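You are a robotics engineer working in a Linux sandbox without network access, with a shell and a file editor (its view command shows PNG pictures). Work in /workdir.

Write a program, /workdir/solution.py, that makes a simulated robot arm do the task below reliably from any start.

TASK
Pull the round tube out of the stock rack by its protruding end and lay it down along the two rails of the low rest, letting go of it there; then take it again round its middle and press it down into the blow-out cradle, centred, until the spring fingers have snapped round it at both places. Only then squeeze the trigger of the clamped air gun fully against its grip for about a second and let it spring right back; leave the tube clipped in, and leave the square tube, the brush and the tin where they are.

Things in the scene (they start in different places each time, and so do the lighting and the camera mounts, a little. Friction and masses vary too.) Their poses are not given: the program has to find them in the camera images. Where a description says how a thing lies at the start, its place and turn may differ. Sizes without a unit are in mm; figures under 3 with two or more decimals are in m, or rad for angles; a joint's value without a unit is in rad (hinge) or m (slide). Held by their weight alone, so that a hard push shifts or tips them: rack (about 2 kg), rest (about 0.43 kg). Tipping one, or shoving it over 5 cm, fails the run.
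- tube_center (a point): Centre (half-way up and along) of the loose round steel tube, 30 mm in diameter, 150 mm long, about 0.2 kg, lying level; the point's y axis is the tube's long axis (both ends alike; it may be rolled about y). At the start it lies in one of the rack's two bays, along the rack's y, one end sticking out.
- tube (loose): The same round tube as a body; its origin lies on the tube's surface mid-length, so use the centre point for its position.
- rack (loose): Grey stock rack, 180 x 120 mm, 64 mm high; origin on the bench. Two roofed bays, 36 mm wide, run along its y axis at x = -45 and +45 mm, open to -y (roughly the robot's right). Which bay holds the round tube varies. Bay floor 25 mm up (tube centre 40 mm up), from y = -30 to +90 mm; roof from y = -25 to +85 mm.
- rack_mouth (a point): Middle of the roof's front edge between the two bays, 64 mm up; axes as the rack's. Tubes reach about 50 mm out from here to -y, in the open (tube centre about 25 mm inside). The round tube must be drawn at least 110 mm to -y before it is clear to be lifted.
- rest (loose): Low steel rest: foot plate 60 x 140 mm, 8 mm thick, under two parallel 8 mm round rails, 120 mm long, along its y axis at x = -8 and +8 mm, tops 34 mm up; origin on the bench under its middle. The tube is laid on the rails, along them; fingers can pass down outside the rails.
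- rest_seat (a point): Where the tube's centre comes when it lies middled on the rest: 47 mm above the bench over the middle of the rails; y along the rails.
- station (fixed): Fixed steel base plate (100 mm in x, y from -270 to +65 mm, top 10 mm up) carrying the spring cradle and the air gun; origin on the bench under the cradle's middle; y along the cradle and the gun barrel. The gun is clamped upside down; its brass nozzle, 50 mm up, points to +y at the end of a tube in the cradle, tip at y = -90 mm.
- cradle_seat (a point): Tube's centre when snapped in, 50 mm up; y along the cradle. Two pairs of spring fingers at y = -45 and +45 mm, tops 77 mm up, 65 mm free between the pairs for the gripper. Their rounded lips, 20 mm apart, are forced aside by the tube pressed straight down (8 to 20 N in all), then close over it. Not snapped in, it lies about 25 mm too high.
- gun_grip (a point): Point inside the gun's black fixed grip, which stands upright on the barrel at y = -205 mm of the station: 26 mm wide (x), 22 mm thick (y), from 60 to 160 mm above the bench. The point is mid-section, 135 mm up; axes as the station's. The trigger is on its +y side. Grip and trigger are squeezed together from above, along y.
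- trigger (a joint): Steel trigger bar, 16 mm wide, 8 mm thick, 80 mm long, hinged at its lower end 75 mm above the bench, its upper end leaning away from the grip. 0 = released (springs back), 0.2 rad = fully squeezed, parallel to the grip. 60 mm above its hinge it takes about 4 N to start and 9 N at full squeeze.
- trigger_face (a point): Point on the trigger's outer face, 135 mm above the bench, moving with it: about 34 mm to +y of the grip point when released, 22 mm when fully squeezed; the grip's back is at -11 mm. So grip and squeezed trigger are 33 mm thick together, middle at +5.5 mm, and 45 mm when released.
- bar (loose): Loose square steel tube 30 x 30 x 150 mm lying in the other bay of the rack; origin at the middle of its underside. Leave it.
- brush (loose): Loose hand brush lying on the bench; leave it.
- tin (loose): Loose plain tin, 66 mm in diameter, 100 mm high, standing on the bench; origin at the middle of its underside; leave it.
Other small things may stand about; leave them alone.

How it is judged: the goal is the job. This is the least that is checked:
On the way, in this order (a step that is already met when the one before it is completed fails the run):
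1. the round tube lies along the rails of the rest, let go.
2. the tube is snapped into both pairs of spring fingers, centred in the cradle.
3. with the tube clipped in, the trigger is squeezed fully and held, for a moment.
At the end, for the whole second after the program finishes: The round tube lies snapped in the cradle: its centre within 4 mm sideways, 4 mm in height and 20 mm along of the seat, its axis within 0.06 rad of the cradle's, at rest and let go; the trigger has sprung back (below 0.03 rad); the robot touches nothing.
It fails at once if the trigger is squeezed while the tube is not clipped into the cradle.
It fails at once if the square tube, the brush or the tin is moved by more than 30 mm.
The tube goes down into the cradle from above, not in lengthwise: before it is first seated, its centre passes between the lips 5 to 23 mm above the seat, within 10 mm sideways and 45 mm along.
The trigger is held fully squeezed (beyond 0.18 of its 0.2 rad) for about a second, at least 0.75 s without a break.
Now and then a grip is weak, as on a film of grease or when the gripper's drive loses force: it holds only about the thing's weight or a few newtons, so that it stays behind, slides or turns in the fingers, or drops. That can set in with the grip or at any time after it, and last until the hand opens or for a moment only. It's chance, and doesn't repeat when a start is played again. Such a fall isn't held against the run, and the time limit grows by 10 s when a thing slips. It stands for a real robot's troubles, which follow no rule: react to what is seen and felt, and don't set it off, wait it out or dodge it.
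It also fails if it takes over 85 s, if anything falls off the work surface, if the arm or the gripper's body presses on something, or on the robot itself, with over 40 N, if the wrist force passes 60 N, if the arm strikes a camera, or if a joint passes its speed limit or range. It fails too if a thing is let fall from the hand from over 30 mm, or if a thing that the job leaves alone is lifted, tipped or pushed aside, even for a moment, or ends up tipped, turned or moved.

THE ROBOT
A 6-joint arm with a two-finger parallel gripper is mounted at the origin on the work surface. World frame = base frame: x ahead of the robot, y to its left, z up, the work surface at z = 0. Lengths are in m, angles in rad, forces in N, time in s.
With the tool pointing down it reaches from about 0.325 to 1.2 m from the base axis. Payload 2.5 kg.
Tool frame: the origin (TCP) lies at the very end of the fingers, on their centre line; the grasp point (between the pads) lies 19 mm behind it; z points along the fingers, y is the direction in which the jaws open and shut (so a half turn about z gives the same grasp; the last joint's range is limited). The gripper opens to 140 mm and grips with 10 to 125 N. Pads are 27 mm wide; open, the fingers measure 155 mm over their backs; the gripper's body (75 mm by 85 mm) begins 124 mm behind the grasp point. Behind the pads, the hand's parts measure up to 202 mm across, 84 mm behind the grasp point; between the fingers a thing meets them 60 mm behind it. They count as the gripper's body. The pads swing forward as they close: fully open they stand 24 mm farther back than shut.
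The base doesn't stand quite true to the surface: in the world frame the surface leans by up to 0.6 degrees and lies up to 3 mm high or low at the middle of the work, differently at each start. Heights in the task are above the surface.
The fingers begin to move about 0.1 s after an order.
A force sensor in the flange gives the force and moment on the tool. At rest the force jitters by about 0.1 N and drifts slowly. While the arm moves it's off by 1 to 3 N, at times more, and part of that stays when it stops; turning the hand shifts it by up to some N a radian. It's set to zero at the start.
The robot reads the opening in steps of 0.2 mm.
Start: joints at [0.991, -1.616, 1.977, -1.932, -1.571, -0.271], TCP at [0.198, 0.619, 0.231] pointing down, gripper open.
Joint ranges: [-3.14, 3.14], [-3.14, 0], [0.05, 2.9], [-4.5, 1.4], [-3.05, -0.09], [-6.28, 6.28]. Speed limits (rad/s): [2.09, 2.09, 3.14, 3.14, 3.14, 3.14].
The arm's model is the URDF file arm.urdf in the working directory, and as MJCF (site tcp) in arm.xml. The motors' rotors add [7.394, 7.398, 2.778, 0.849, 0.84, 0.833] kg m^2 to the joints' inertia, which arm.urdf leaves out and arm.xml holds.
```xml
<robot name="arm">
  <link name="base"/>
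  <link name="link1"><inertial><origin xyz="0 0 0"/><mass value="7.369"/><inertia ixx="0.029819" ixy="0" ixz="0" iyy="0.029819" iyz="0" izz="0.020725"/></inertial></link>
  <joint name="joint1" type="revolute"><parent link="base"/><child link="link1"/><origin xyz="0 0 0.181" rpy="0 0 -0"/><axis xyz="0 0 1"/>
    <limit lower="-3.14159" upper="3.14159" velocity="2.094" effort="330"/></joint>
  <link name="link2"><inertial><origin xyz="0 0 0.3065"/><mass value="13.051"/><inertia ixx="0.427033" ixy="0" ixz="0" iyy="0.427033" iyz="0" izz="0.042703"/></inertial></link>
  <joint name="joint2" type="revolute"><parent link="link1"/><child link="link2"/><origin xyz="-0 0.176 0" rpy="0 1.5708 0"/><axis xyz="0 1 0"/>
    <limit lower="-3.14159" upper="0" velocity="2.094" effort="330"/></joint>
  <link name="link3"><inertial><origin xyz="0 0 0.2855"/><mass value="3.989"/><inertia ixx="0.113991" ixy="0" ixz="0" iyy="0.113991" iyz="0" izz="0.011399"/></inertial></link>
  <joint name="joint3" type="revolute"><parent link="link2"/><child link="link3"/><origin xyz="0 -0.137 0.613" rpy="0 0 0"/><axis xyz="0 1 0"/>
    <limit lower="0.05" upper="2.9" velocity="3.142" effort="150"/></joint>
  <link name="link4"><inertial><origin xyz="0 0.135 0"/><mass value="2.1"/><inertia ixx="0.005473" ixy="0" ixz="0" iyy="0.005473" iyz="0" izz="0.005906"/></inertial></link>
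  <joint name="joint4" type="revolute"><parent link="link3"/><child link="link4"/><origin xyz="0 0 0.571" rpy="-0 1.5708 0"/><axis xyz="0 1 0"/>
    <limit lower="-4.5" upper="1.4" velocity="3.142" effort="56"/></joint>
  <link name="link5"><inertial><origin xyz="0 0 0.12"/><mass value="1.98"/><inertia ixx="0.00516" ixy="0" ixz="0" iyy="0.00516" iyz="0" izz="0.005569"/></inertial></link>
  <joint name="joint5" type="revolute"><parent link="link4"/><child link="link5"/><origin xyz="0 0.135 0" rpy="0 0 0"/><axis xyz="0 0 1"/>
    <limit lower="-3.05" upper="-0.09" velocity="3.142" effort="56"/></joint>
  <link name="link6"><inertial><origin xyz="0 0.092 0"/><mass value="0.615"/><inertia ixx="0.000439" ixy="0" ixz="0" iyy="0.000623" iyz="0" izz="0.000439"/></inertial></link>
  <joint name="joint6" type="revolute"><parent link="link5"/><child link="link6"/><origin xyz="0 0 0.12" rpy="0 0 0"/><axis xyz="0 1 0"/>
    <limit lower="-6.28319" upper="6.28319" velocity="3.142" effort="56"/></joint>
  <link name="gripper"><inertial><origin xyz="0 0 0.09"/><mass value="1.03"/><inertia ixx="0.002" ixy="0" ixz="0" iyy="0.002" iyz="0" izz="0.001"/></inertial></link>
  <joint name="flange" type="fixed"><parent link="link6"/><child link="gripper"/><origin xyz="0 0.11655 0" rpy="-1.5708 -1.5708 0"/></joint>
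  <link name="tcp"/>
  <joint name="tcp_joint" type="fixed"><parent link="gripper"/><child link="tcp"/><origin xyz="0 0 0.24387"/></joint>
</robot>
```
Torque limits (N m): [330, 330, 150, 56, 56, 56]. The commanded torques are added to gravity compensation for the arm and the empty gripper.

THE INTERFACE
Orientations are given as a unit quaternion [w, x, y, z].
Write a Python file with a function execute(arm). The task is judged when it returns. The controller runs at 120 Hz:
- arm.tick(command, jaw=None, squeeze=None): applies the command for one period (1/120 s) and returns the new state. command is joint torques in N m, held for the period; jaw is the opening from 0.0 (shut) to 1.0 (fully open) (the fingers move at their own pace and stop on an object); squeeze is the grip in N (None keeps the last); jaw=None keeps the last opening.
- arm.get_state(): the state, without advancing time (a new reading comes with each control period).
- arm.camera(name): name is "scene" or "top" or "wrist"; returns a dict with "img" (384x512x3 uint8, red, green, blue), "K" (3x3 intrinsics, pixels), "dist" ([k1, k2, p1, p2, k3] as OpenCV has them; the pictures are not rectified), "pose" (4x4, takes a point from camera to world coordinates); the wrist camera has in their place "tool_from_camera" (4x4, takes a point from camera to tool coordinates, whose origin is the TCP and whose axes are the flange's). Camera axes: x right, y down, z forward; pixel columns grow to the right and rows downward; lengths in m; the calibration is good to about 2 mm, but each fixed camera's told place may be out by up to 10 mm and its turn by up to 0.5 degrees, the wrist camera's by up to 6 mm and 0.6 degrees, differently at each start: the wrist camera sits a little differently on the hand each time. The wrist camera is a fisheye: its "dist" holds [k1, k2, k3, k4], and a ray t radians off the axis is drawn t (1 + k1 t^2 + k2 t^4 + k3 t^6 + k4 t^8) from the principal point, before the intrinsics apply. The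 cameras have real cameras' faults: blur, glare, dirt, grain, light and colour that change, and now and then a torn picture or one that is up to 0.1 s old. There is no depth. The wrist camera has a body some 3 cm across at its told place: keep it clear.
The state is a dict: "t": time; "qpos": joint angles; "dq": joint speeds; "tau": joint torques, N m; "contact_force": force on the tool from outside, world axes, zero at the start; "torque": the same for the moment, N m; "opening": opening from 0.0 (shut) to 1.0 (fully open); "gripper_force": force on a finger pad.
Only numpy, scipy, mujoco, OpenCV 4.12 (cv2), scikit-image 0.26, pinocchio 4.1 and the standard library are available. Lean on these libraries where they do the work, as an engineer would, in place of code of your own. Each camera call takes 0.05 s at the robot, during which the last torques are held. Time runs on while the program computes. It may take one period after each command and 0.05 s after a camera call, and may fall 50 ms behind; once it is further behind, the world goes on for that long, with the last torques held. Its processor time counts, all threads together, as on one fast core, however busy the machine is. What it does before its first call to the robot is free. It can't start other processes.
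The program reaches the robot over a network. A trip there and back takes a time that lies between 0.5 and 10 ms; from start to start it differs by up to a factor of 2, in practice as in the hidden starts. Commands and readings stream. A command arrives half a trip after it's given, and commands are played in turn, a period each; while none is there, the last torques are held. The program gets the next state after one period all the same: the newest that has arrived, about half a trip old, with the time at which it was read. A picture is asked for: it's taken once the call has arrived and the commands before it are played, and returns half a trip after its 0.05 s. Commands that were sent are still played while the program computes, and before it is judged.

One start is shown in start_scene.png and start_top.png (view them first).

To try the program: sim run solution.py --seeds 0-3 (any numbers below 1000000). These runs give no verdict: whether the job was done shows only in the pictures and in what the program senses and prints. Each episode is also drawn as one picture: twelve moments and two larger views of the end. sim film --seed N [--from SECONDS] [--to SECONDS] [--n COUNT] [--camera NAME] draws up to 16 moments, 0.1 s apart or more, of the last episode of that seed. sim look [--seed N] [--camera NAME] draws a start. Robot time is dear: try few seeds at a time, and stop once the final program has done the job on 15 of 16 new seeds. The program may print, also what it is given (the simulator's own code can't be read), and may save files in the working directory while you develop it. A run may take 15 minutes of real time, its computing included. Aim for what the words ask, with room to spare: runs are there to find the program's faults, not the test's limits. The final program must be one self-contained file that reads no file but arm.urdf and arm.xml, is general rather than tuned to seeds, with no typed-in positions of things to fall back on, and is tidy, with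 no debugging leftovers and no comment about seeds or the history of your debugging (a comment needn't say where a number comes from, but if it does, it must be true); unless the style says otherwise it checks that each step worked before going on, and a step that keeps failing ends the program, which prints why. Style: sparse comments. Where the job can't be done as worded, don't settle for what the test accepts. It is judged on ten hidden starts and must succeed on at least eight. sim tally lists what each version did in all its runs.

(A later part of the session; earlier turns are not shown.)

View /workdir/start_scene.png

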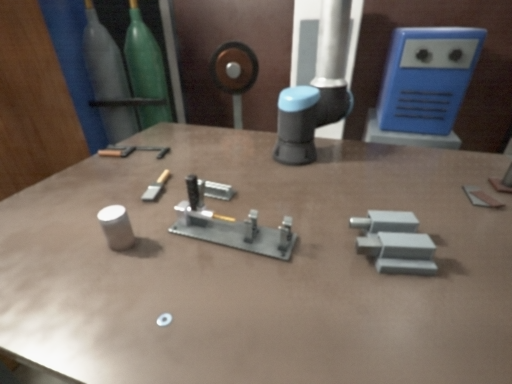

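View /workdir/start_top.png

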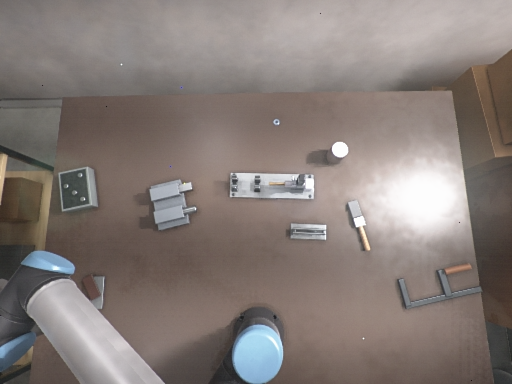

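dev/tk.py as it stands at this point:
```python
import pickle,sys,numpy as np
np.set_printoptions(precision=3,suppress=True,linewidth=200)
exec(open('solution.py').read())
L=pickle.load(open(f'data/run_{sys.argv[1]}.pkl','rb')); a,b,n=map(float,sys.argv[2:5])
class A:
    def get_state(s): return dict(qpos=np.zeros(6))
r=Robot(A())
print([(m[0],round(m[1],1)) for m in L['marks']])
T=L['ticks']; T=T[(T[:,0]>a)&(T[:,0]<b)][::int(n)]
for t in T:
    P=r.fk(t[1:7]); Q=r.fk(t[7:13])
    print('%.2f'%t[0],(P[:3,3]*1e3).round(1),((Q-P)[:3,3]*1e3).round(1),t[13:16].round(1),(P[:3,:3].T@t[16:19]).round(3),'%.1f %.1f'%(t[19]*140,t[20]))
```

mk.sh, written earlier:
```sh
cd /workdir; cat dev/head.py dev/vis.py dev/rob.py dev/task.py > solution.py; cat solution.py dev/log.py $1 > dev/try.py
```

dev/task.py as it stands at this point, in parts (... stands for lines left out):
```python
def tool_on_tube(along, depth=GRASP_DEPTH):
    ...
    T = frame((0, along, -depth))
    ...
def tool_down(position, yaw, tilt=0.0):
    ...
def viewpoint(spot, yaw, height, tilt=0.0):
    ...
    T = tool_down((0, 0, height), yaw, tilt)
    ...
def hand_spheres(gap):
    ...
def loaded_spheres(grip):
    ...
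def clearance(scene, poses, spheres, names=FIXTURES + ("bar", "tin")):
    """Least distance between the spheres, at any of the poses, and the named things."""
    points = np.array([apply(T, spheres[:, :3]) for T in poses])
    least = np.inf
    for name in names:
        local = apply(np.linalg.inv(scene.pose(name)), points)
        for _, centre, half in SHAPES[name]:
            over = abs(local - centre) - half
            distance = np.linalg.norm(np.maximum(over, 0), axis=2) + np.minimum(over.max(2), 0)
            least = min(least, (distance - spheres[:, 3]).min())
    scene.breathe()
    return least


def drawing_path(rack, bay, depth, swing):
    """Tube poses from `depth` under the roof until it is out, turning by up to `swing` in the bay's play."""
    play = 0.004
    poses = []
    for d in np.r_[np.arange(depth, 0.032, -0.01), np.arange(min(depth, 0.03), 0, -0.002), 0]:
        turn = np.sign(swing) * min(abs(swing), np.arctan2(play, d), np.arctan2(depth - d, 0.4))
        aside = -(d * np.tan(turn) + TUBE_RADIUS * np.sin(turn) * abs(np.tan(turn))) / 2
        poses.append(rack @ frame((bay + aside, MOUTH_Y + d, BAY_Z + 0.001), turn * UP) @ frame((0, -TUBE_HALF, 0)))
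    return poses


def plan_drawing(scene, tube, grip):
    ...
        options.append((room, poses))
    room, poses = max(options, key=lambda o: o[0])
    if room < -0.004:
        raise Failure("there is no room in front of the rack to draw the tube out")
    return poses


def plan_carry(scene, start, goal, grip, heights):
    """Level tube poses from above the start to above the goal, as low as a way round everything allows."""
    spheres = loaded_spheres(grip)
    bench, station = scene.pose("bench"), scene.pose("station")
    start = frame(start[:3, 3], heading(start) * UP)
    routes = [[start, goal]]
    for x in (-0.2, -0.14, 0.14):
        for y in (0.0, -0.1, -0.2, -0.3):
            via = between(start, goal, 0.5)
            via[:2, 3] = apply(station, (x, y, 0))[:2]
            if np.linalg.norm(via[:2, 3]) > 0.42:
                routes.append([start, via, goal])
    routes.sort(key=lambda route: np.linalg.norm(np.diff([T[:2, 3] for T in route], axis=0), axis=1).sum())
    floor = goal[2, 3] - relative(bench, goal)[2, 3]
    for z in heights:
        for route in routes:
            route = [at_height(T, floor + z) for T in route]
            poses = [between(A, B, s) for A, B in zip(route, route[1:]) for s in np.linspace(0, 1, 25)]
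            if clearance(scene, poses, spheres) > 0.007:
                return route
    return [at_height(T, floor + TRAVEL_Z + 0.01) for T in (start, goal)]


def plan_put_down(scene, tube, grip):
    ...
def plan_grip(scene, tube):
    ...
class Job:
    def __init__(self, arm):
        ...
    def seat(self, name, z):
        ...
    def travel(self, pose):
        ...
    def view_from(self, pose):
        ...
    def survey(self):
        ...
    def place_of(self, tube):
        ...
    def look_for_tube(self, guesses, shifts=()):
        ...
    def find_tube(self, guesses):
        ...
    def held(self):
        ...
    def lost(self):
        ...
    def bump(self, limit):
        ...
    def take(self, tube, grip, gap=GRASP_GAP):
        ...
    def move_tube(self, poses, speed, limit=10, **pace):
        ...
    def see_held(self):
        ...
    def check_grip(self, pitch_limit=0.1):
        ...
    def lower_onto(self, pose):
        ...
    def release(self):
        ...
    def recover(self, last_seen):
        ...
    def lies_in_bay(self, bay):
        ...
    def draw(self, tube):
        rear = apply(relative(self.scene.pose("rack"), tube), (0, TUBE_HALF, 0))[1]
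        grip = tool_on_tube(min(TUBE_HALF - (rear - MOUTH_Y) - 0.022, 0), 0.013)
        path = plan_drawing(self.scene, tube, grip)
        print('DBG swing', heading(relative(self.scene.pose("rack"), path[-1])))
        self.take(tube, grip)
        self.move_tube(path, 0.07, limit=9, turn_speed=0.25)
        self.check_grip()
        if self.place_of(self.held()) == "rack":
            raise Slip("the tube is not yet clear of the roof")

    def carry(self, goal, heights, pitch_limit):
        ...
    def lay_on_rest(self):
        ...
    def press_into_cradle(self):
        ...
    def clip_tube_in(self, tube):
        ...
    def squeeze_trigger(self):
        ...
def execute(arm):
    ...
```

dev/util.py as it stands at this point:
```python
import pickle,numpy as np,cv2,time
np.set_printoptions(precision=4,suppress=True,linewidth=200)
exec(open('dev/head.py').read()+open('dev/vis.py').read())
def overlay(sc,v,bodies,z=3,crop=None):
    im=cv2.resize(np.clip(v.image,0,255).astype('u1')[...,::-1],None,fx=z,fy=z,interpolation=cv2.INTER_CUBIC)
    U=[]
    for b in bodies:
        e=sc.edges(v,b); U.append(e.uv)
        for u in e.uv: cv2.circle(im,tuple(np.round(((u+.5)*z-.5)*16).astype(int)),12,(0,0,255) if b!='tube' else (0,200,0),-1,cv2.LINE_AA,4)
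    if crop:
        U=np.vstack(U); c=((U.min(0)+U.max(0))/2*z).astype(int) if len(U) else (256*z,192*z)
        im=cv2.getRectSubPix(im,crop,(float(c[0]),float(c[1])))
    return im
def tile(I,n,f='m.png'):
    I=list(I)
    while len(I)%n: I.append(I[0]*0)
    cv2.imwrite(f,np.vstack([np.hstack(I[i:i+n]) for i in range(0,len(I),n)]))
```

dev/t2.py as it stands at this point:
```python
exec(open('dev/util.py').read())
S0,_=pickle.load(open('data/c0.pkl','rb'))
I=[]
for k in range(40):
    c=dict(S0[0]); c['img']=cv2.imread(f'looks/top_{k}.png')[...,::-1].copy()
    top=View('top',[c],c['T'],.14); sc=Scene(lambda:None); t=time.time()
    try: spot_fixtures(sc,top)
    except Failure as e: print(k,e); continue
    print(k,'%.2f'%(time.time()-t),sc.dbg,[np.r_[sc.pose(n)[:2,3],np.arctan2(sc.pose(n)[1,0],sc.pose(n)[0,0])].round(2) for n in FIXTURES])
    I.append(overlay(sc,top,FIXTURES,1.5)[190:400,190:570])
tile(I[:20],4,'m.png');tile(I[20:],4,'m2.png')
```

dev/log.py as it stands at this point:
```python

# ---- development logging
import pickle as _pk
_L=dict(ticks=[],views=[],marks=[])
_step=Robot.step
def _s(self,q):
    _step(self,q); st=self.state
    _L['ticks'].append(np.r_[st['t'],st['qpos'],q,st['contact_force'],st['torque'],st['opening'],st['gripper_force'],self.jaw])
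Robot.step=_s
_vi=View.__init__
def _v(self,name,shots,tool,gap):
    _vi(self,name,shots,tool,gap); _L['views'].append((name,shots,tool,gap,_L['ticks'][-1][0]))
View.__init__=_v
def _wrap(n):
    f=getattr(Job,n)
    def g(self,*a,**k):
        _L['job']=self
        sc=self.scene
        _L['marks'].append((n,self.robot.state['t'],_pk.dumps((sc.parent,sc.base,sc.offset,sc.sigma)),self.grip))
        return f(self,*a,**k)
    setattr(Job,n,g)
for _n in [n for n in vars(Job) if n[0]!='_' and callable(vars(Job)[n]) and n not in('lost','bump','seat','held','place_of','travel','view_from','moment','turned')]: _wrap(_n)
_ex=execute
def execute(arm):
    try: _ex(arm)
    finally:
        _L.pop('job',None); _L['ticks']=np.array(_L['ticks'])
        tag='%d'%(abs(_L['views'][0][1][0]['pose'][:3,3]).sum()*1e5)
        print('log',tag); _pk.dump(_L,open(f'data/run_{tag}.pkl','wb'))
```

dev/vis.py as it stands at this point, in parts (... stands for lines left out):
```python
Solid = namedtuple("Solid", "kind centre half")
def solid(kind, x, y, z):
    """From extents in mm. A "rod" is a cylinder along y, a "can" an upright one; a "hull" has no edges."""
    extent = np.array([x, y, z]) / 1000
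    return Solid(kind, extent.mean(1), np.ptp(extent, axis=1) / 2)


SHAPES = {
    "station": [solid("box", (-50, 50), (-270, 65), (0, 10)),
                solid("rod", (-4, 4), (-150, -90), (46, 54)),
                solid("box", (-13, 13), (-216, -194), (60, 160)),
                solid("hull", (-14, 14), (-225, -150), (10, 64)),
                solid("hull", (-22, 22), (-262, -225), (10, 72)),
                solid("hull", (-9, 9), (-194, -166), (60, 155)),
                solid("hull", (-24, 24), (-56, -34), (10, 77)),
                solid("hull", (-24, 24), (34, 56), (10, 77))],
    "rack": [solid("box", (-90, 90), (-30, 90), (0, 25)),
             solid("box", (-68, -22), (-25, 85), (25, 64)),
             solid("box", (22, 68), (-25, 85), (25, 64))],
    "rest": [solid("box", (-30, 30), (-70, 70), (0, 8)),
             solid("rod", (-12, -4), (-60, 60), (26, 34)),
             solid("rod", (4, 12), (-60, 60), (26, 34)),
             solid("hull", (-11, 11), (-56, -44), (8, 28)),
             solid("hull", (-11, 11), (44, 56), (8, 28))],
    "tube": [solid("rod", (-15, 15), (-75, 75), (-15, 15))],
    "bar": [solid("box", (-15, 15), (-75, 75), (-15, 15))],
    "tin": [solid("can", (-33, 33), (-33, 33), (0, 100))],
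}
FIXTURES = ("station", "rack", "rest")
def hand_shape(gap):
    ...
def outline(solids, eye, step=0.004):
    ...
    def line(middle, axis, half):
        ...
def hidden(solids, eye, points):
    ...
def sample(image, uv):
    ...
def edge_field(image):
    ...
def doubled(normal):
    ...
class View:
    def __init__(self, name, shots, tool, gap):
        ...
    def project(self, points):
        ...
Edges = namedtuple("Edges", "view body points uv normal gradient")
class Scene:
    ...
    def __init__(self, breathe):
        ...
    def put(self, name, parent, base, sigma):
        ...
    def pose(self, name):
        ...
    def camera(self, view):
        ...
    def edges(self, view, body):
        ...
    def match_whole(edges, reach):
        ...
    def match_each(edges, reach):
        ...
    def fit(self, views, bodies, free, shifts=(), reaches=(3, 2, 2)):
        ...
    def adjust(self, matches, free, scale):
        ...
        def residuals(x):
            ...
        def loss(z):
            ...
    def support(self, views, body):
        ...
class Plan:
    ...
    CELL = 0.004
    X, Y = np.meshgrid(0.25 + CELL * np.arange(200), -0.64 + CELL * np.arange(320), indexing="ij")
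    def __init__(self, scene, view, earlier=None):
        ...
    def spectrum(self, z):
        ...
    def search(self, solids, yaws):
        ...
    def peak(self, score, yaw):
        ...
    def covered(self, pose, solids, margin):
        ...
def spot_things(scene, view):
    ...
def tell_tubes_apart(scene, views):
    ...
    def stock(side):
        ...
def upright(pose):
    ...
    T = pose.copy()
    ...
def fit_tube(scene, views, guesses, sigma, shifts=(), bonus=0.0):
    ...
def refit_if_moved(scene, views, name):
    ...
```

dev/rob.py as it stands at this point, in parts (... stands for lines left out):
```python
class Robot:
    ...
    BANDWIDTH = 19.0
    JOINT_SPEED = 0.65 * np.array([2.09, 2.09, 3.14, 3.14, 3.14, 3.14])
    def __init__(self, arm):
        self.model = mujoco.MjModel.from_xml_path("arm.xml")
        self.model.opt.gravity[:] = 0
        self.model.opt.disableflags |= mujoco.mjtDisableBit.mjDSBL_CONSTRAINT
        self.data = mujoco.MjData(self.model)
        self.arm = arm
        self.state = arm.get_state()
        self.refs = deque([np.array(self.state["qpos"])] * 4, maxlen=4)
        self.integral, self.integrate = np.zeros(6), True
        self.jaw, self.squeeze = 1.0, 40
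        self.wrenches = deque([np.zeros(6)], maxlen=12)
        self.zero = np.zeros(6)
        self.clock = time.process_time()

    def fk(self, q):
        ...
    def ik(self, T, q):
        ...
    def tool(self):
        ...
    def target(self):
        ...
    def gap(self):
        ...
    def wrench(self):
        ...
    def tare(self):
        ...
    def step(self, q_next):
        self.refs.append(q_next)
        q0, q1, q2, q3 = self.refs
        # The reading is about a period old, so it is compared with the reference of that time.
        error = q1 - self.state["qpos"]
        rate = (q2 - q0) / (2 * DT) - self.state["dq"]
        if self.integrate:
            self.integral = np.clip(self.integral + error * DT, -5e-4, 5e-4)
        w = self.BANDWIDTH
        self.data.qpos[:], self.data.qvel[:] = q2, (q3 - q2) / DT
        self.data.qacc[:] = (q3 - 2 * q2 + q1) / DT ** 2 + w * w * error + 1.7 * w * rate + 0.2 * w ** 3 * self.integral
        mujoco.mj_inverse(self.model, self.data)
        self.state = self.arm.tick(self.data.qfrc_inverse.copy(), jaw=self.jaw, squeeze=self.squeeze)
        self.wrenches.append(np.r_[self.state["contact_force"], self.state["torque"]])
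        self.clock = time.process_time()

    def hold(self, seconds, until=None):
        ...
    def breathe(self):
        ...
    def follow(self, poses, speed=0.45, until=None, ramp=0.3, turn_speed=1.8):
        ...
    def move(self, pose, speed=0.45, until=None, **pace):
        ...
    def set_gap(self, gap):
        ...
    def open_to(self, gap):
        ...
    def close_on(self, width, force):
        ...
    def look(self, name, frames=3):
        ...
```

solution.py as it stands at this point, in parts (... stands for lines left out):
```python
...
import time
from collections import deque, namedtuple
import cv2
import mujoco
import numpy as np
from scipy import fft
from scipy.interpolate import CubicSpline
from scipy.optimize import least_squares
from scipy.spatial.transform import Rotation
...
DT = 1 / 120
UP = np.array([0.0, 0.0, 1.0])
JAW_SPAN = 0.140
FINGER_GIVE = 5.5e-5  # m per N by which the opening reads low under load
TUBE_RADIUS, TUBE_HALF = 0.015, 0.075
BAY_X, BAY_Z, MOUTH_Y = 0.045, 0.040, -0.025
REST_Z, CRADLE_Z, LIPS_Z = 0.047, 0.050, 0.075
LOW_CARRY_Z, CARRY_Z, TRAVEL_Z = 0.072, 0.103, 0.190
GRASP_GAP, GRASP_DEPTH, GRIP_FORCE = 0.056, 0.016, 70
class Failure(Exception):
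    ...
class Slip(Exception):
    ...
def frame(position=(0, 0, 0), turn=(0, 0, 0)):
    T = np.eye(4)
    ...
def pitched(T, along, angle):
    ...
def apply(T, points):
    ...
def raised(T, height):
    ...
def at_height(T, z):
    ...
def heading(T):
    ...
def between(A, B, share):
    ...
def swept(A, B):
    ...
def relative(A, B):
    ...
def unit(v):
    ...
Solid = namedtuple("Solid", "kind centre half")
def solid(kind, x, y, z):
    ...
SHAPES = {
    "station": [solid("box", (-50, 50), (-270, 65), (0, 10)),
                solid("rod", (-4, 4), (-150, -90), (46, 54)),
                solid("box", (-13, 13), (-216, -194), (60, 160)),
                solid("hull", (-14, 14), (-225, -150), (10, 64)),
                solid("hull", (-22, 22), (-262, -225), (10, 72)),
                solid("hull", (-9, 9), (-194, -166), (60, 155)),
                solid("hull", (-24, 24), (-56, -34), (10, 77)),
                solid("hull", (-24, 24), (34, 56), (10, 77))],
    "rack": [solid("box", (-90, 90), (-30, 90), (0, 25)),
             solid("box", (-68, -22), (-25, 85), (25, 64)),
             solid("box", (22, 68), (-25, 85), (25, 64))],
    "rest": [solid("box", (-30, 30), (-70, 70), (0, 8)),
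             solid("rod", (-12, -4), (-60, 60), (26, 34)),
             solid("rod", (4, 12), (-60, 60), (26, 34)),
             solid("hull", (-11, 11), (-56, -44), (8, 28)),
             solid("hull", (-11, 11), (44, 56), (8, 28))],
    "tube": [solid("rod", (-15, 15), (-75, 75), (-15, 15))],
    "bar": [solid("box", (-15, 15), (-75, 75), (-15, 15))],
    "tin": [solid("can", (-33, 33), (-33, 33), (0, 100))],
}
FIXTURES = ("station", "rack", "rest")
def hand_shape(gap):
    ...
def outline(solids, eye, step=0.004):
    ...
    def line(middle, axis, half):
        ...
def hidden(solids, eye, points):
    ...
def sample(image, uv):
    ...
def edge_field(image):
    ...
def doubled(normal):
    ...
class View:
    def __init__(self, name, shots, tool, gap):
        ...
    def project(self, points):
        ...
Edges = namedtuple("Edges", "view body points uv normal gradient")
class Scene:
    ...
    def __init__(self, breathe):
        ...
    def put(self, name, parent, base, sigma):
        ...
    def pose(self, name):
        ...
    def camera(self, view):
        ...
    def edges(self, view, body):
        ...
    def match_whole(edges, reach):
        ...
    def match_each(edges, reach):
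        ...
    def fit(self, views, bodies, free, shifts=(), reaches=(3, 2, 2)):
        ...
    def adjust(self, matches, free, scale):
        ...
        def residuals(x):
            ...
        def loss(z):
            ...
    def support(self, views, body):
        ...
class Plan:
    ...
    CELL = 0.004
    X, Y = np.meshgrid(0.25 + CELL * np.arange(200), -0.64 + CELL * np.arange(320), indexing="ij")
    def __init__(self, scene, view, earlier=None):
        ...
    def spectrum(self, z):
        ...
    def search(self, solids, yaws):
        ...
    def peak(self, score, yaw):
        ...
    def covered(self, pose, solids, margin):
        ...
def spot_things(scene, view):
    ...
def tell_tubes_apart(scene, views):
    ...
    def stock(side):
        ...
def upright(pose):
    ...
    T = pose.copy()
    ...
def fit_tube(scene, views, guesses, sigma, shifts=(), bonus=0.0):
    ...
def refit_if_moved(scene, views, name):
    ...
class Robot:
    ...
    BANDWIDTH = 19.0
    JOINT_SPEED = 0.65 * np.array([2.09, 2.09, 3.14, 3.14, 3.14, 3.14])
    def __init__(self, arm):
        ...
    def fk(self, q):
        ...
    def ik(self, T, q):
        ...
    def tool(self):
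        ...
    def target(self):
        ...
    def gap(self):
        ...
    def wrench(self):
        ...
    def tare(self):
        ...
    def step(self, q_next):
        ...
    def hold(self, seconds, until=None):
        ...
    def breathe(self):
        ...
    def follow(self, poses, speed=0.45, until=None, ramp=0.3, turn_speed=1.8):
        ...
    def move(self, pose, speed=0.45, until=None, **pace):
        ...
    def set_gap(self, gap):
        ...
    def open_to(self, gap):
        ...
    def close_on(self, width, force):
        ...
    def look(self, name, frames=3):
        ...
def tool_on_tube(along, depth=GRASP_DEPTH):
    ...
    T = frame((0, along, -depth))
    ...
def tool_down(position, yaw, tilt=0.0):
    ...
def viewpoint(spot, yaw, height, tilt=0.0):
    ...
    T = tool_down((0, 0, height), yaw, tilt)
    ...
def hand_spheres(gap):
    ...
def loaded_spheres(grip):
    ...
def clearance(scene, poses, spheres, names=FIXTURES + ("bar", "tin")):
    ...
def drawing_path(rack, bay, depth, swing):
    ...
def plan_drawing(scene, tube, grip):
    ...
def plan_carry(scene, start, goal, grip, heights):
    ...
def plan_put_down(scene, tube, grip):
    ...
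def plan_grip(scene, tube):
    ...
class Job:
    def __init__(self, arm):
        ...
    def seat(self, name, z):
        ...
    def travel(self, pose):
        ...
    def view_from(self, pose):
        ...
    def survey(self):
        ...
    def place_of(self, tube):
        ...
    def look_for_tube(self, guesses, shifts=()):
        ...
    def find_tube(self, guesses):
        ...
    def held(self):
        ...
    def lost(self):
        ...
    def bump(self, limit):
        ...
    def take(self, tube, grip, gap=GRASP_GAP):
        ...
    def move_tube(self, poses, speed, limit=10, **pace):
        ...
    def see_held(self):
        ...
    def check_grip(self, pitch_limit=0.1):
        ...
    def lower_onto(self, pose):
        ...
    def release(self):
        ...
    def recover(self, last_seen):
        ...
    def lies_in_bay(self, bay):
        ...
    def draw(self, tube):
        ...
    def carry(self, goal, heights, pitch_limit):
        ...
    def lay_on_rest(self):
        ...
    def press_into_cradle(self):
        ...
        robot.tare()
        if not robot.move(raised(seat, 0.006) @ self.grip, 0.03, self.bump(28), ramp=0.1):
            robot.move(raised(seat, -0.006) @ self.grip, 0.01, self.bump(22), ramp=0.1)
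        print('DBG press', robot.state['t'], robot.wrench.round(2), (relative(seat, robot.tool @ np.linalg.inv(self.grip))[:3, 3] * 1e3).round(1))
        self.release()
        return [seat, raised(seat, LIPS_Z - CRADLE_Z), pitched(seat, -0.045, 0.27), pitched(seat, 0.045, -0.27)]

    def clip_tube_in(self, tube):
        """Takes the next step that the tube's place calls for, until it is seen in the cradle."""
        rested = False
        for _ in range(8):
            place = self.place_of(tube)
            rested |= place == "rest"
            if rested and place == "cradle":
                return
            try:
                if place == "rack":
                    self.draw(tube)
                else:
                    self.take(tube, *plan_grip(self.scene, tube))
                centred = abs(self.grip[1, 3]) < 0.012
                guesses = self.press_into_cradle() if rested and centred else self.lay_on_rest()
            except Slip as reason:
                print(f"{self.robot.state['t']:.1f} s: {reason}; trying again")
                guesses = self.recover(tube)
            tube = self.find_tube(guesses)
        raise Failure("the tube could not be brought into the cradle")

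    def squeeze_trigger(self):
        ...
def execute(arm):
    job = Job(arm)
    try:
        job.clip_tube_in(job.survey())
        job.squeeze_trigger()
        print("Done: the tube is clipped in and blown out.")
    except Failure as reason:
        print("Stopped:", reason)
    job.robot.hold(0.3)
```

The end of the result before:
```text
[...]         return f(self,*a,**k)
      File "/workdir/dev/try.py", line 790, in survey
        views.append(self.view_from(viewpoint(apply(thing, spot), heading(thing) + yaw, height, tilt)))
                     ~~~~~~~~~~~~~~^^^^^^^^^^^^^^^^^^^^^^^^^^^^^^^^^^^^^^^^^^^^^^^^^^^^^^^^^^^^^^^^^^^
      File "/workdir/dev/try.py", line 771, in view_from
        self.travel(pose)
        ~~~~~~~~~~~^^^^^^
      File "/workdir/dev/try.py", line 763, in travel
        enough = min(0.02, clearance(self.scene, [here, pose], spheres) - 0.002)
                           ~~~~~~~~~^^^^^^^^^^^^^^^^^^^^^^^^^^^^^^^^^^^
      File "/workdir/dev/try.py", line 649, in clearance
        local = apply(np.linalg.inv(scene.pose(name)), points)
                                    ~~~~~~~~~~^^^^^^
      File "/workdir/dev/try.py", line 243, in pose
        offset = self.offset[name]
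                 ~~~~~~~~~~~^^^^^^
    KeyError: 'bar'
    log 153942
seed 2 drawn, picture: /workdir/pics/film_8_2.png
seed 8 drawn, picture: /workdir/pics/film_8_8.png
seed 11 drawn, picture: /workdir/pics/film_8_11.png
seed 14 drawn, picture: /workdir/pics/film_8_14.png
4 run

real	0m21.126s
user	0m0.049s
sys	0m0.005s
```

```bash
cd /workdir; sed -i 's/^    for name in names:$/    for name in filter(scene.base.__contains__, names):/' dev/task.py; sed -i 's/    for name in filter(scene.base.__contains__, names):/    for name in set(names) \& set(scene.base):/' dev/task.py; sh dev/mk.sh; time sim run dev/try.py --seeds 14
```

```text
seed 14: ran (14.66 s)
  peaks (forces smoothed over 0.04 s; joint_speed as a share of its limit): {'wrist_N': 2.51, 'joint_speed': 0.6}
  printed:
    DBG survey 12.85 0.1959797929442585 [np.float64(0.73), np.float64(0.64), np.float64(0.54), np.float64(0.37), np.float64(0.49)]
    Stopped: there is no room in front of the rack to draw the tube out
    log 152663
seed 14 drawn, picture: /workdir/pics/film_9_14.png
1 run

real	0m28.259s
user	0m0.043s
sys	0m0.027s
```

```bash
cd /workdir; cat > dev/u2.py <<'E'
import pickle,sys,numpy as np,cv2,time
np.set_printoptions(precision=4,suppress=True,linewidth=200,legacy='1.25')
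exec(open('solution.py').read())
exec('def overlay'+open('dev/util.py').read().split('def overlay')[1])
def load(tag):
    L=pickle.load(open(f'data/run_{tag}.pkl','rb'))
    V=[]
    for v in L['views']: V.append(View(*v[:4])); V[-1].t=v[4]
    return L,V
def scene_at(L,name,k=0):
    m=[m for m in L['marks'] if m[0]==name][k]
    sc=Scene(lambda:None); sc.parent,sc.base,sc.offset,sc.sigma=pickle.loads(m[2]); return sc
E
cat > dev/t4.py <<'E'
exec(open('dev/u2.py').read())
L,V=load(sys.argv[1]); sc=scene_at(L,'draw')
tube=sc.pose('tube'); rack=sc.pose('rack')
print(relative(rack,tube)[:3,3], relative(rack,sc.pose('bar'))[:3,3]); S=relative(sc.pose('station'),tube); print('tip in station',apply(S,(0,-.075,0)),heading(S))
grip=tool_on_tube(-.047,.013)
x,y,_=apply(relative(rack,tube),(0,.075,0))
for sw in np.arange(-.6,.61,.1):
    P=drawing_path(rack,np.sign(x)*BAY_X,y-MOUTH_Y,sw)
    P+=[P[-1]@frame((0,-d,0)) for d in (.004,.008,.012)]
    print('%.1f'%sw,np.array([clearance(sc,[p],loaded_spheres(grip),('station',))*1e3 for p in P[5:]]).round(0).astype(int))
tile([overlay(sc,v,['rack','tube','bar'],3,(400,380)) for v in V[:8]],4)
E
python dev/t4.py 152663
```

View /workdir/m.png

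```text
[-0.0447  0.0019  0.04  ] [0.0447 0.0015 0.04  ]
tip in station [-0.0305  0.1283  0.04  ] 0.28502341240323315
-0.6 [ 21  12   1  -2  -3  -5  -6  -4  -3  -3  -4  -6  -8 -10 -12 -14 -14 -14 -14 -14 -14]
-0.5 [ 21  12   1  -2  -3  -5  -6  -4  -3  -3  -4  -6  -8 -10 -12 -14 -14 -14 -14 -14 -14]
-0.4 [ 21  12   1  -2  -3  -5  -6  -4  -3  -3  -4  -6  -8 -10 -12 -14 -14 -14 -14 -14 -14]
-0.3 [ 21  12   1  -2  -3  -5  -6  -4  -3  -3  -4  -6  -8 -10 -12 -14 -14 -14 -14 -14 -14]
-0.2 [ 21  12   1  -2  -3  -5  -6  -4  -4  -5  -5  -5  -7  -9 -11 -13 -14 -16 -16 -14 -14]
-0.1 [ 21  12   0  -2  -4  -6  -8 -10 -12 -14 -16 -17 -17 -18 -18 -19 -19 -19 -19 -18 -19]
-0.0 [ 21  11   0  -1  -3  -5  -7  -8  -9 -11 -13 -15 -17 -18 -20 -22 -24 -26 -22 -19 -23]
0.1 [ 22  13   2   0  -2  -4  -5  -7  -9 -11 -10 -10 -12 -14 -16 -18 -20 -22 -25 -23 -19]
0.2 [ 22  13   3   2   1  -1  -2  -3  -5  -7  -8 -10 -11  -9 -11 -13 -14 -16 -19 -17 -15]
0.3 [ 22  13   3   2   1  -1  -2  -3  -4  -6  -7  -9 -11 -10 -10 -11 -13 -14 -15 -17 -14]
0.4 [ 22  13   3   2   1  -1  -2  -3  -4  -6  -7  -9 -11 -10 -10 -11 -13 -14 -15 -17 -14]
0.5 [ 22  13   3   2   1  -1  -2  -3  -4  -6  -7  -9 -11 -10 -10 -11 -13 -14 -15 -17 -14]
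0.6 [ 22  13   3   2   1  -1  -2  -3  -4  -6  -7  -9 -11 -10 -10 -11 -13 -14 -15 -17 -14]
```

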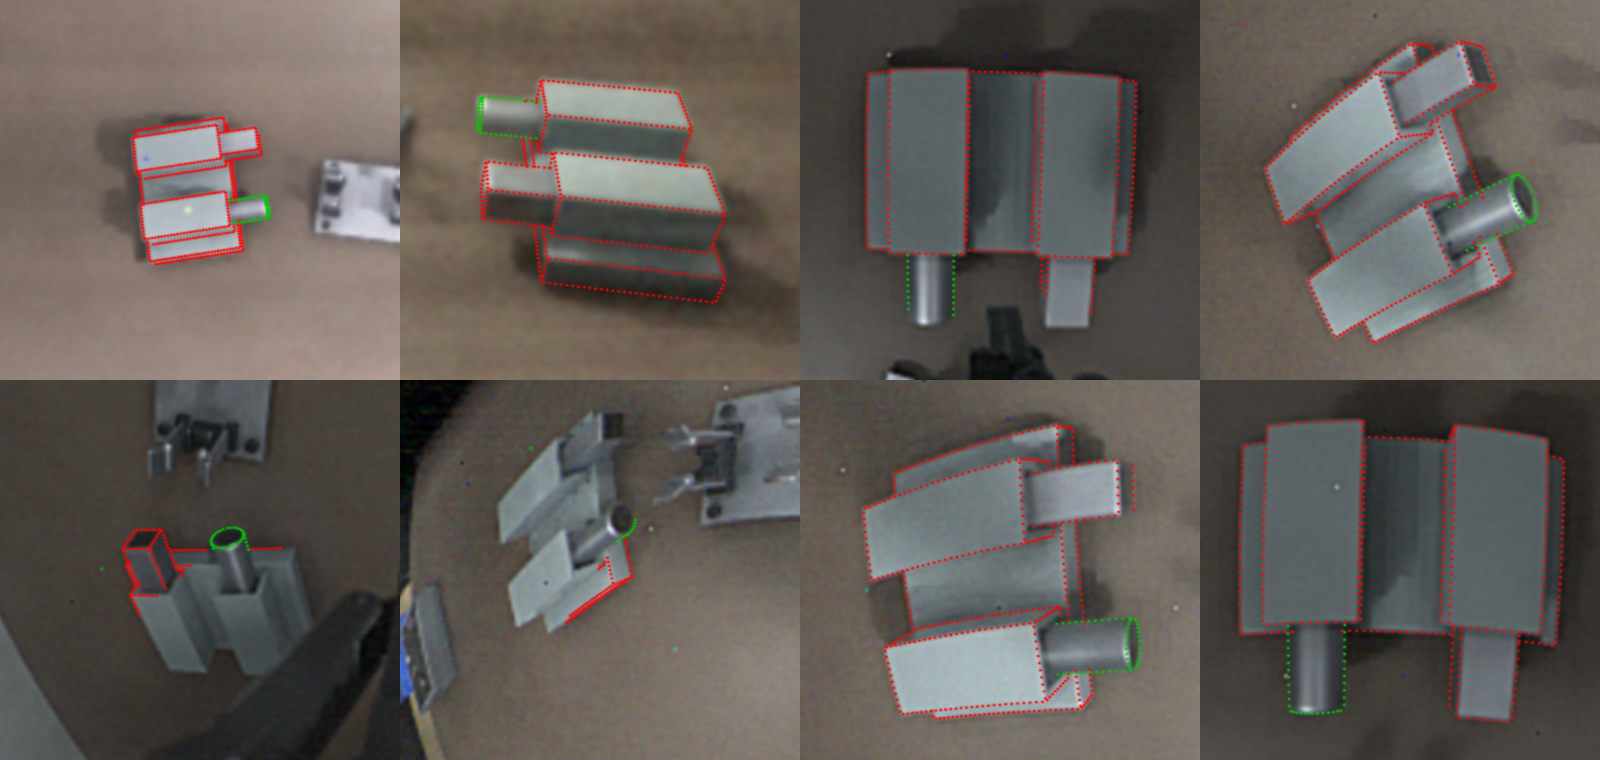

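```bash
cd /workdir; python - <<'E'
s=open('dev/vis.py').read()
s=s.replace('''solid("hull", (-24, 24), (-56, -34), (10, 77)),
                solid("hull", (-24, 24), (34, 56), (10, 77))]''','''solid("hull", (-22, 22), (-55, -35), (10, 66)),
                solid("hull", (-25, 25), (-55, -35), (66, 77)),
                solid("hull", (-22, 22), (35, 55), (10, 66)),
                solid("hull", (-25, 25), (35, 55), (66, 77))]''')
open('dev/vis.py','w').write(s)
s=open('dev/task.py').read()
a=s.index('def drawing_path'); b=s.index('def plan_carry')
s=s[:a]+'''def drawing_path(rack, bay, depth, swing, play):
    """Tube poses from `depth` under the roof until it is out, turning by up to `swing` within the play."""
    poses = []
    for d in np.r_[np.arange(depth, 0.042, -0.01), np.arange(min(depth, 0.04), 0.001, -0.002), 0]:
        turn = np.sign(swing) * min(abs(swing), np.arctan2(play, d), np.arctan2(depth - d, 0.1))
        aside = -(d * np.tan(turn) + TUBE_RADIUS * np.sin(turn) * abs(np.tan(turn))) / 2
        poses.append(rack @ frame((bay + aside, MOUTH_Y + d, BAY_Z + 0.001), turn * UP) @ frame((0, -TUBE_HALF, 0)))
    beyond = (0.008 if swing else 0.014) + TUBE_RADIUS * abs(np.tan(turn))
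    return poses + [poses[-1] @ frame((0, -d, 0)) for d in np.linspace(0, beyond, 5)[1:]]


def plan_drawing(scene, tube, grip):
    """Straight out if there is room; otherwise with the least swing that clears what stands in front."""
    rack = scene.pose("rack")
    x, y, _ = apply(relative(rack, tube), (0, TUBE_HALF, 0))
    swings = [(side * s, play) for play in (0.004, 0.0056) for s in np.arange(0.06, 0.75, 0.06) for side in (-1, 1)]
    spheres = loaded_spheres(grip)
    options = []
    for swing, play in [(0, 0)] + swings:
        poses = drawing_path(rack, np.sign(x) * BAY_X, max(y - MOUTH_Y, 0.002), swing, play)
        lift = [raised(poses[-1], h) for h in (0.02, 0.04, 0.06)]
        room = clearance(scene, poses + lift, spheres, ("station", "rest", "bar", "tin"))
        if room > 0.004:
            return poses
        options.append((room, poses))
    most = max(room for room, _ in options)
    if most < -0.006:
        raise Failure("there is no room in front of the rack to draw the tube out")
    return next(poses for room, poses in options if room > most - 0.0005)


'''+s[b:]
s=s.replace('''        self.move_tube(path, 0.07, limit=9, turn_speed=0.25)
''','''        # A soft last joint lets the bay's walls steer the tube instead of the tube turning the rack.
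        self.robot.bandwidth[5] = 6
        try:
            self.move_tube(path, 0.07, turn_speed=0.25)
        finally:
            self.robot.bandwidth[5] = Robot.BANDWIDTH
''')
open('dev/task.py','w').write(s)
s=open('dev/rob.py').read()
s=s.replace("w = self.BANDWIDTH","w = self.bandwidth").replace("        self.integral, self.integrate =","        self.bandwidth = np.full(6, self.BANDWIDTH)\n        self.integral, self.integrate =")
open('dev/rob.py','w').write(s)
s=open('dev/t4.py').read()
s=s.replace("y-MOUTH_Y,sw)","y-MOUTH_Y,sw,.0056)").replace("    P+=[P[-1]@frame((0,-d,0)) for d in (.004,.008,.012)]\n","").replace('arange(-.6,.61,.1)','arange(-.7,.71,.1)')
s+="t=time.time();P=plan_drawing(sc,tube,grip);print(heading(relative(rack,P[-1])),time.time()-t)"
open('dev/t4.py','w').write(s)
E
sh dev/mk.sh; python dev/t4.py 152663
```

```text
[-0.0447  0.0019  0.04  ] [0.0447 0.0015 0.04  ]
tip in station [-0.0305  0.1283  0.04  ] 0.28502341240323315
-0.7 [20 11  9  8  6  3  1 -1  1  3  4  2 -1 -3 -2  3 12 18 23 23 23 24 25 26 28 29]
-0.6 [20 11  9  8  6  3  1 -1  1  3  4  2 -1 -3 -2  3 12 18 17 17 17 17 18 19 20 21]
-0.5 [20 11  9  8  6  3  1 -1  1  3  4  2 -1 -3 -2  3 11 10  9  9  8  8  9 10 10 11]
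-0.4 [20 11  9  8  6  3  1 -1  1  3  4  2 -1 -3 -2 -1 -1 -1 -1 -2 -2 -3 -3 -2 -2 -2]
-0.3 [ 20  11   9   8   6   3   1  -1   1   3   4   2  -1  -3  -5  -7  -9 -11 -13 -14 -14 -14 -14 -14 -14 -14]
-0.2 [ 20  11   9   8   6   3   1  -1  -1  -1  -2  -2  -2  -3  -3  -4  -6  -8 -10 -12 -14 -15 -16 -14 -14 -14]
-0.1 [ 20  12  10   8   6   4   2   0  -2  -4  -6  -8 -10 -12 -14 -15 -15 -16 -16 -17 -17 -17 -18 -17 -16 -16]
-0.0 [ 22  11   9   7   5   3   1   0  -2  -4  -6  -7  -8 -10 -12 -14 -16 -17 -19 -21 -23 -25 -23 -21 -19 -18]
0.1 [ 24  13  11   9   7   5   3   1  -1  -3  -4  -6  -8 -10  -9  -9 -11 -13 -15 -17 -19 -21 -23 -25 -23 -20]
0.2 [ 24  14  12  11   9   8   7   6   4   2   0  -2  -4  -6  -7  -9 -10  -8 -10 -12 -14 -15 -17 -16 -15 -14]
0.3 [ 24  14  12  11   9   8   7   6   4   4   3   2   2   0  -1  -2  -2  -4  -6  -8 -10 -11 -14 -14 -15 -14]
0.4 [ 24  14  12  11   9   8   7   6   4   4   3   2   2   3   6   5   3   1  -1  -2  -4  -6  -9 -11 -12 -10]
0.5 [24 14 12 11  9  8  7  6  4  4  3  2  2  3  6  7  9  8  6  4  2  1 -1 -1  0 -1]
0.6 [24 14 12 11  9  8  7  6  4  4  3  2  2  3  6  7 10 16 14 13 12 11 11 12 11 11]
0.7 [24 14 12 11  9  8  7  6  4  4  3  2  2  3  6  7 10 17 21 20 20 19 19 19 20 21]
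0.54 0.39193010330200195
```

```bash
cd /workdir; time sim run dev/try.py --seeds 14
```

```text
seed 14: ran (38.43 s)
  peaks (forces smoothed over 0.04 s; joint_speed as a share of its limit): {'wrist_N': 13.0, 'joint_speed': 0.6}
  printed:
    DBG survey 12.825 0.1658845488819798 [np.float64(0.73), np.float64(0.64), np.float64(0.54), np.float64(0.37), np.float64(0.48)]
    DBG swing 0.5400000000000001
    DBG take 15.5833 0.0298 69.6 [-0.36 -0.24  3.01 -0.03  0.24  0.02] [ 0.         -0.04880202 -0.013     ]
    16.1 s: the tube caught on something; trying again
    DBG  fits [0.18, 0.08, 0.13, 0.07, 0.08, 0.24, 0.09]
    DBG grip 16.88 0.24 [  0.  -14.1 -36.1] [-0.    -0.716]
    DBG  fits [0.29, 0.23]
    DBG tube 21.36 0.29 [-0.6  4.3 -7.2] [ 0.014 -0.031] rack
    DBG swing 0.54
    DBG take 24.1 0.0312 65.2 [ 2.82  0.93 -0.3   0.29 -0.89 -0.04] [ 0.         -0.03271446 -0.013     ]
    24.5 s: the tube caught on something; trying again
    DBG  fits [0.13, 0.01, 0.19, 0.01, 0.13, 0.2, 0.09]
    DBG grip 25.24 0.2 [  0.   -9.2 -25.3] [-0.    -0.712]
    DBG  fits [0.26, 0.11]
    DBG tube 29.69 0.26 [-1.  -6.5 -2.6] [ 0.018 -0.058] rack
    DBG spot [0.622 0.236] 0.18000000000000146 0.55247337
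    DBG  fits [0.09, 0.08, 0.45, 0.34, 0.2, 0.44, 0.29, 0.28]
    DBG tube 36.62 0.45 [-6.2  2.3 31.4] [ 0.061 -0.013] rack
    Stopped: there is no room in front of the rack to draw the tube out
    log 152663
seed 14 drawn, picture: /workdir/pics/film_10_14.png
1 run

real	1m15.101s
user	0m0.041s
sys	0m0.011s
```

```bash
cd /workdir; python dev/tk.py 152663 15.4 16.4 3; cat > dev/t5.py <<'E'
exec(open('dev/u2.py').read())
L,V=load(sys.argv[1]); sc=scene_at(L,'clip_tube_in')
tile([overlay(sc,v,['rack','tube'],3,(400,380)) for v in V[8:]],4)
E
python dev/t5.py 152663
```

View /workdir/m.png

```text
[('survey', 0.0), ('clip_tube_in', 13.0), ('draw', 13.0), ('take', 13.2), ('move_tube', 15.6), ('recover', 16.1), ('see_held', 16.1), ('lower_onto', 17.0), ('release', 17.8), ('find_tube', 18.9), ('look_for_tube', 18.9), ('draw', 21.4), ('take', 21.5), ('move_tube', 24.1), ('recover', 24.5), ('see_held', 24.5), ('lower_onto', 25.4), ('release', 26.3), ('find_tube', 27.1), ('look_for_tube', 27.1), ('look_for_tube', 31.5), ('draw', 36.6)]
15.41 [548.1 178.   27.2] [-0.  -0.2 -0.1] [-1.2 -0.6  4.1] [ 0.431  0.054 -0.037] 27.4 42.8
15.43 [548.2 178.   27.3] [-0.1 -0.2 -0.2] [-1.4 -0.4  4.7] [ 0.481  0.068 -0.041] 26.7 56.3
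15.46 [548.3 178.   27.4] [-0.2 -0.2 -0.3] [-1.   0.4  4.1] [ 0.397  0.221 -0.036] 26.0 69.4
15.48 [548.3 178.1  27.4] [-0.2 -0.2 -0.4] [-0.8 -0.3  3.1] [ 0.308  0.047 -0.036] 26.0 69.4
15.51 [548.3 178.1  27.5] [-0.2 -0.2 -0.4] [-0.6 -0.1  2.7] [ 0.264  0.013 -0.02 ] 26.0 69.4
15.53 [548.3 178.1  27.4] [-0.2 -0.2 -0.4] [-0.1  0.1  2.2] [ 0.116  0.071 -0.004] 26.0 69.6
15.56 [548.3 178.1  27.4] [-0.2 -0.2 -0.4] [-0.3 -0.3  2.5] [ 0.188  0.009 -0.021] 26.0 69.6
15.58 [548.3 178.1  27.4] [-0.2 -0.2 -0.3] [-0.4 -0.2  2.5] [ 0.262  0.032 -0.023] 26.0 69.6
15.61 [548.3 178.1  27.4] [-0.2 -0.2 -0.3] [ 0.4  0.7 -0.5] [-0.095  0.113  0.006] 27.8 34.0
15.63 [548.2 178.1  27.4] [-0.1 -0.2 -0.2] [ 0.4  0.  -1.1] [-0.058  0.007  0.003] 29.0 14.5
15.66 [547.9 178.1  27.5] [-0.1 -0.2 -0. ] [ 0.1 -0.1 -0.7] [-0.044 -0.015  0.009] 29.5 6.1
15.68 [547.7 178.   27.8] [-0.  -0.2  0.1] [-0.  -0.2 -0.7] [-0.007  0.008  0.009] 29.7 4.7
15.71 [547.5 178.   28.2] [ 0.  -0.3  0.2] [-0.1 -0.  -1. ] [ 0.009  0.02  -0.003] 29.7 4.2
15.73 [547.3 177.9  28.7] [ 0.1 -0.3  0.2] [-0.1  0.1 -0.6] [0.018 0.052 0.007] 29.7 3.9
15.76 [547.3 177.8  29.2] [-0.  -0.3  0.2] [0.1 1.1 0.9] [-0.015  0.216 -0.015] 25.5 74.8
15.78 [547.4 177.5  29.7] [-0.  -0.3  0.1] [-0.1  0.5 -1.8] [ 0.018 -0.072  0.007] 25.5 74.2
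15.81 [547.4 177.2  30. ] [ 0.1 -0.3  0.2] [-0.9  1.7 -1.5] [ 0.068 -0.022  0.021] 25.5 74.2
15.83 [547.6 176.8  30.1] [ 0.3 -0.4  0.2] [-1.1  1.2 -1.2] [ 0.083 -0.006  0.01 ] 25.5 74.2
15.86 [548.  176.2  30.1] [ 0.5 -0.4  0.2] [-0.6  1.  -1.9] [0.094 0.019 0.014] 25.5 74.2
15.88 [548.6 175.5  30. ] [ 0.6 -0.4  0.2] [-1.   1.1 -1.8] [0.063 0.024 0.008] 25.5 74.2
15.91 [549.5 174.5  29.6] [ 0.8 -0.5  0.2] [-0.2  0.8 -2.2] [ 0.024 -0.006  0.007] 25.5 74.2
15.93 [550.4 173.5  29.2] [ 0.8 -0.6  0.2] [-1.7  1.3  2.5] [ 0.281  0.544 -0.02 ] 25.5 74.6
15.96 [551.6 172.4  28.9] [ 0.7 -0.8 -0. ] [-2.   2.7  8.4] [ 0.456  1.105 -0.032] 25.5 75.2
15.98 [553.  171.3  28.8] [ 0.3 -1.1 -0.4] [-1.8  3.  10. ] [ 0.403  1.276 -0.041] 25.5 75.3
16.01 [554.3 170.2  28.8] [-0.1 -1.4 -0.7] [-4.   4.  10.4] [ 1.342  1.666 -0.145] 25.5 75.3
16.03 [555.  168.9  28.7] [-0.2 -1.7 -0.8] [-5.4  3.1 10.7] [ 1.51  1.71 -0.16] 25.5 75.4
16.06 [555.3 167.9  28.6] [-0.1 -1.9 -0.8] [-4.8  2.2 10.4] [ 1.428  1.517 -0.145] 25.5 75.4
16.08 [555.5 167.4  28.6] [-0.1 -1.9 -0.8] [-3.8  1.7  9.8] [ 1.278  1.34  -0.129] 25.5 75.3
16.11 [555.5 167.2  28.6] [-0.1 -1.8 -0.8] [-3.1  2.   9.9] [ 1.143  1.159 -0.116] 25.5 75.3
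16.13 [555.5 167.2  28.6] [-0.1 -1.8 -0.8] [-3.4  2.7  9.4] [ 1.089  1.46  -0.111] 25.5 75.3
16.16 [555.5 167.1  28.6] [-0.1 -1.8 -0.8] [-3.5  3.1  9.3] [ 1.056  1.526 -0.107] 25.5 75.3
16.18 [555.5 167.1  28.6] [-0.2 -1.8 -0.8] [-3.2  2.5  9.4] [ 1.096  1.416 -0.127] 25.5 75.3
16.21 [555.6 167.1  28.6] [-0.2 -1.8 -0.8] [-3.3  2.9  9.2] [ 1.1    1.468 -0.108] 25.5 75.3
16.28 [555.6 167.1  28.7] [-0.2 -1.7 -0.8] [-3.2  2.6  9.3] [ 1.068  1.46  -0.117] 25.5 75.2
16.31 [555.6 167.1  28.7] [-0.2 -1.7 -0.8] [-3.2  2.2  9.1] [ 1.043  1.406 -0.109] 25.5 75.3
16.38 [555.6 167.1  28.7] [-0.2 -1.7 -0.8] [-3.3  2.6  9. ] [ 1.058  1.493 -0.104] 25.5 75.2
```

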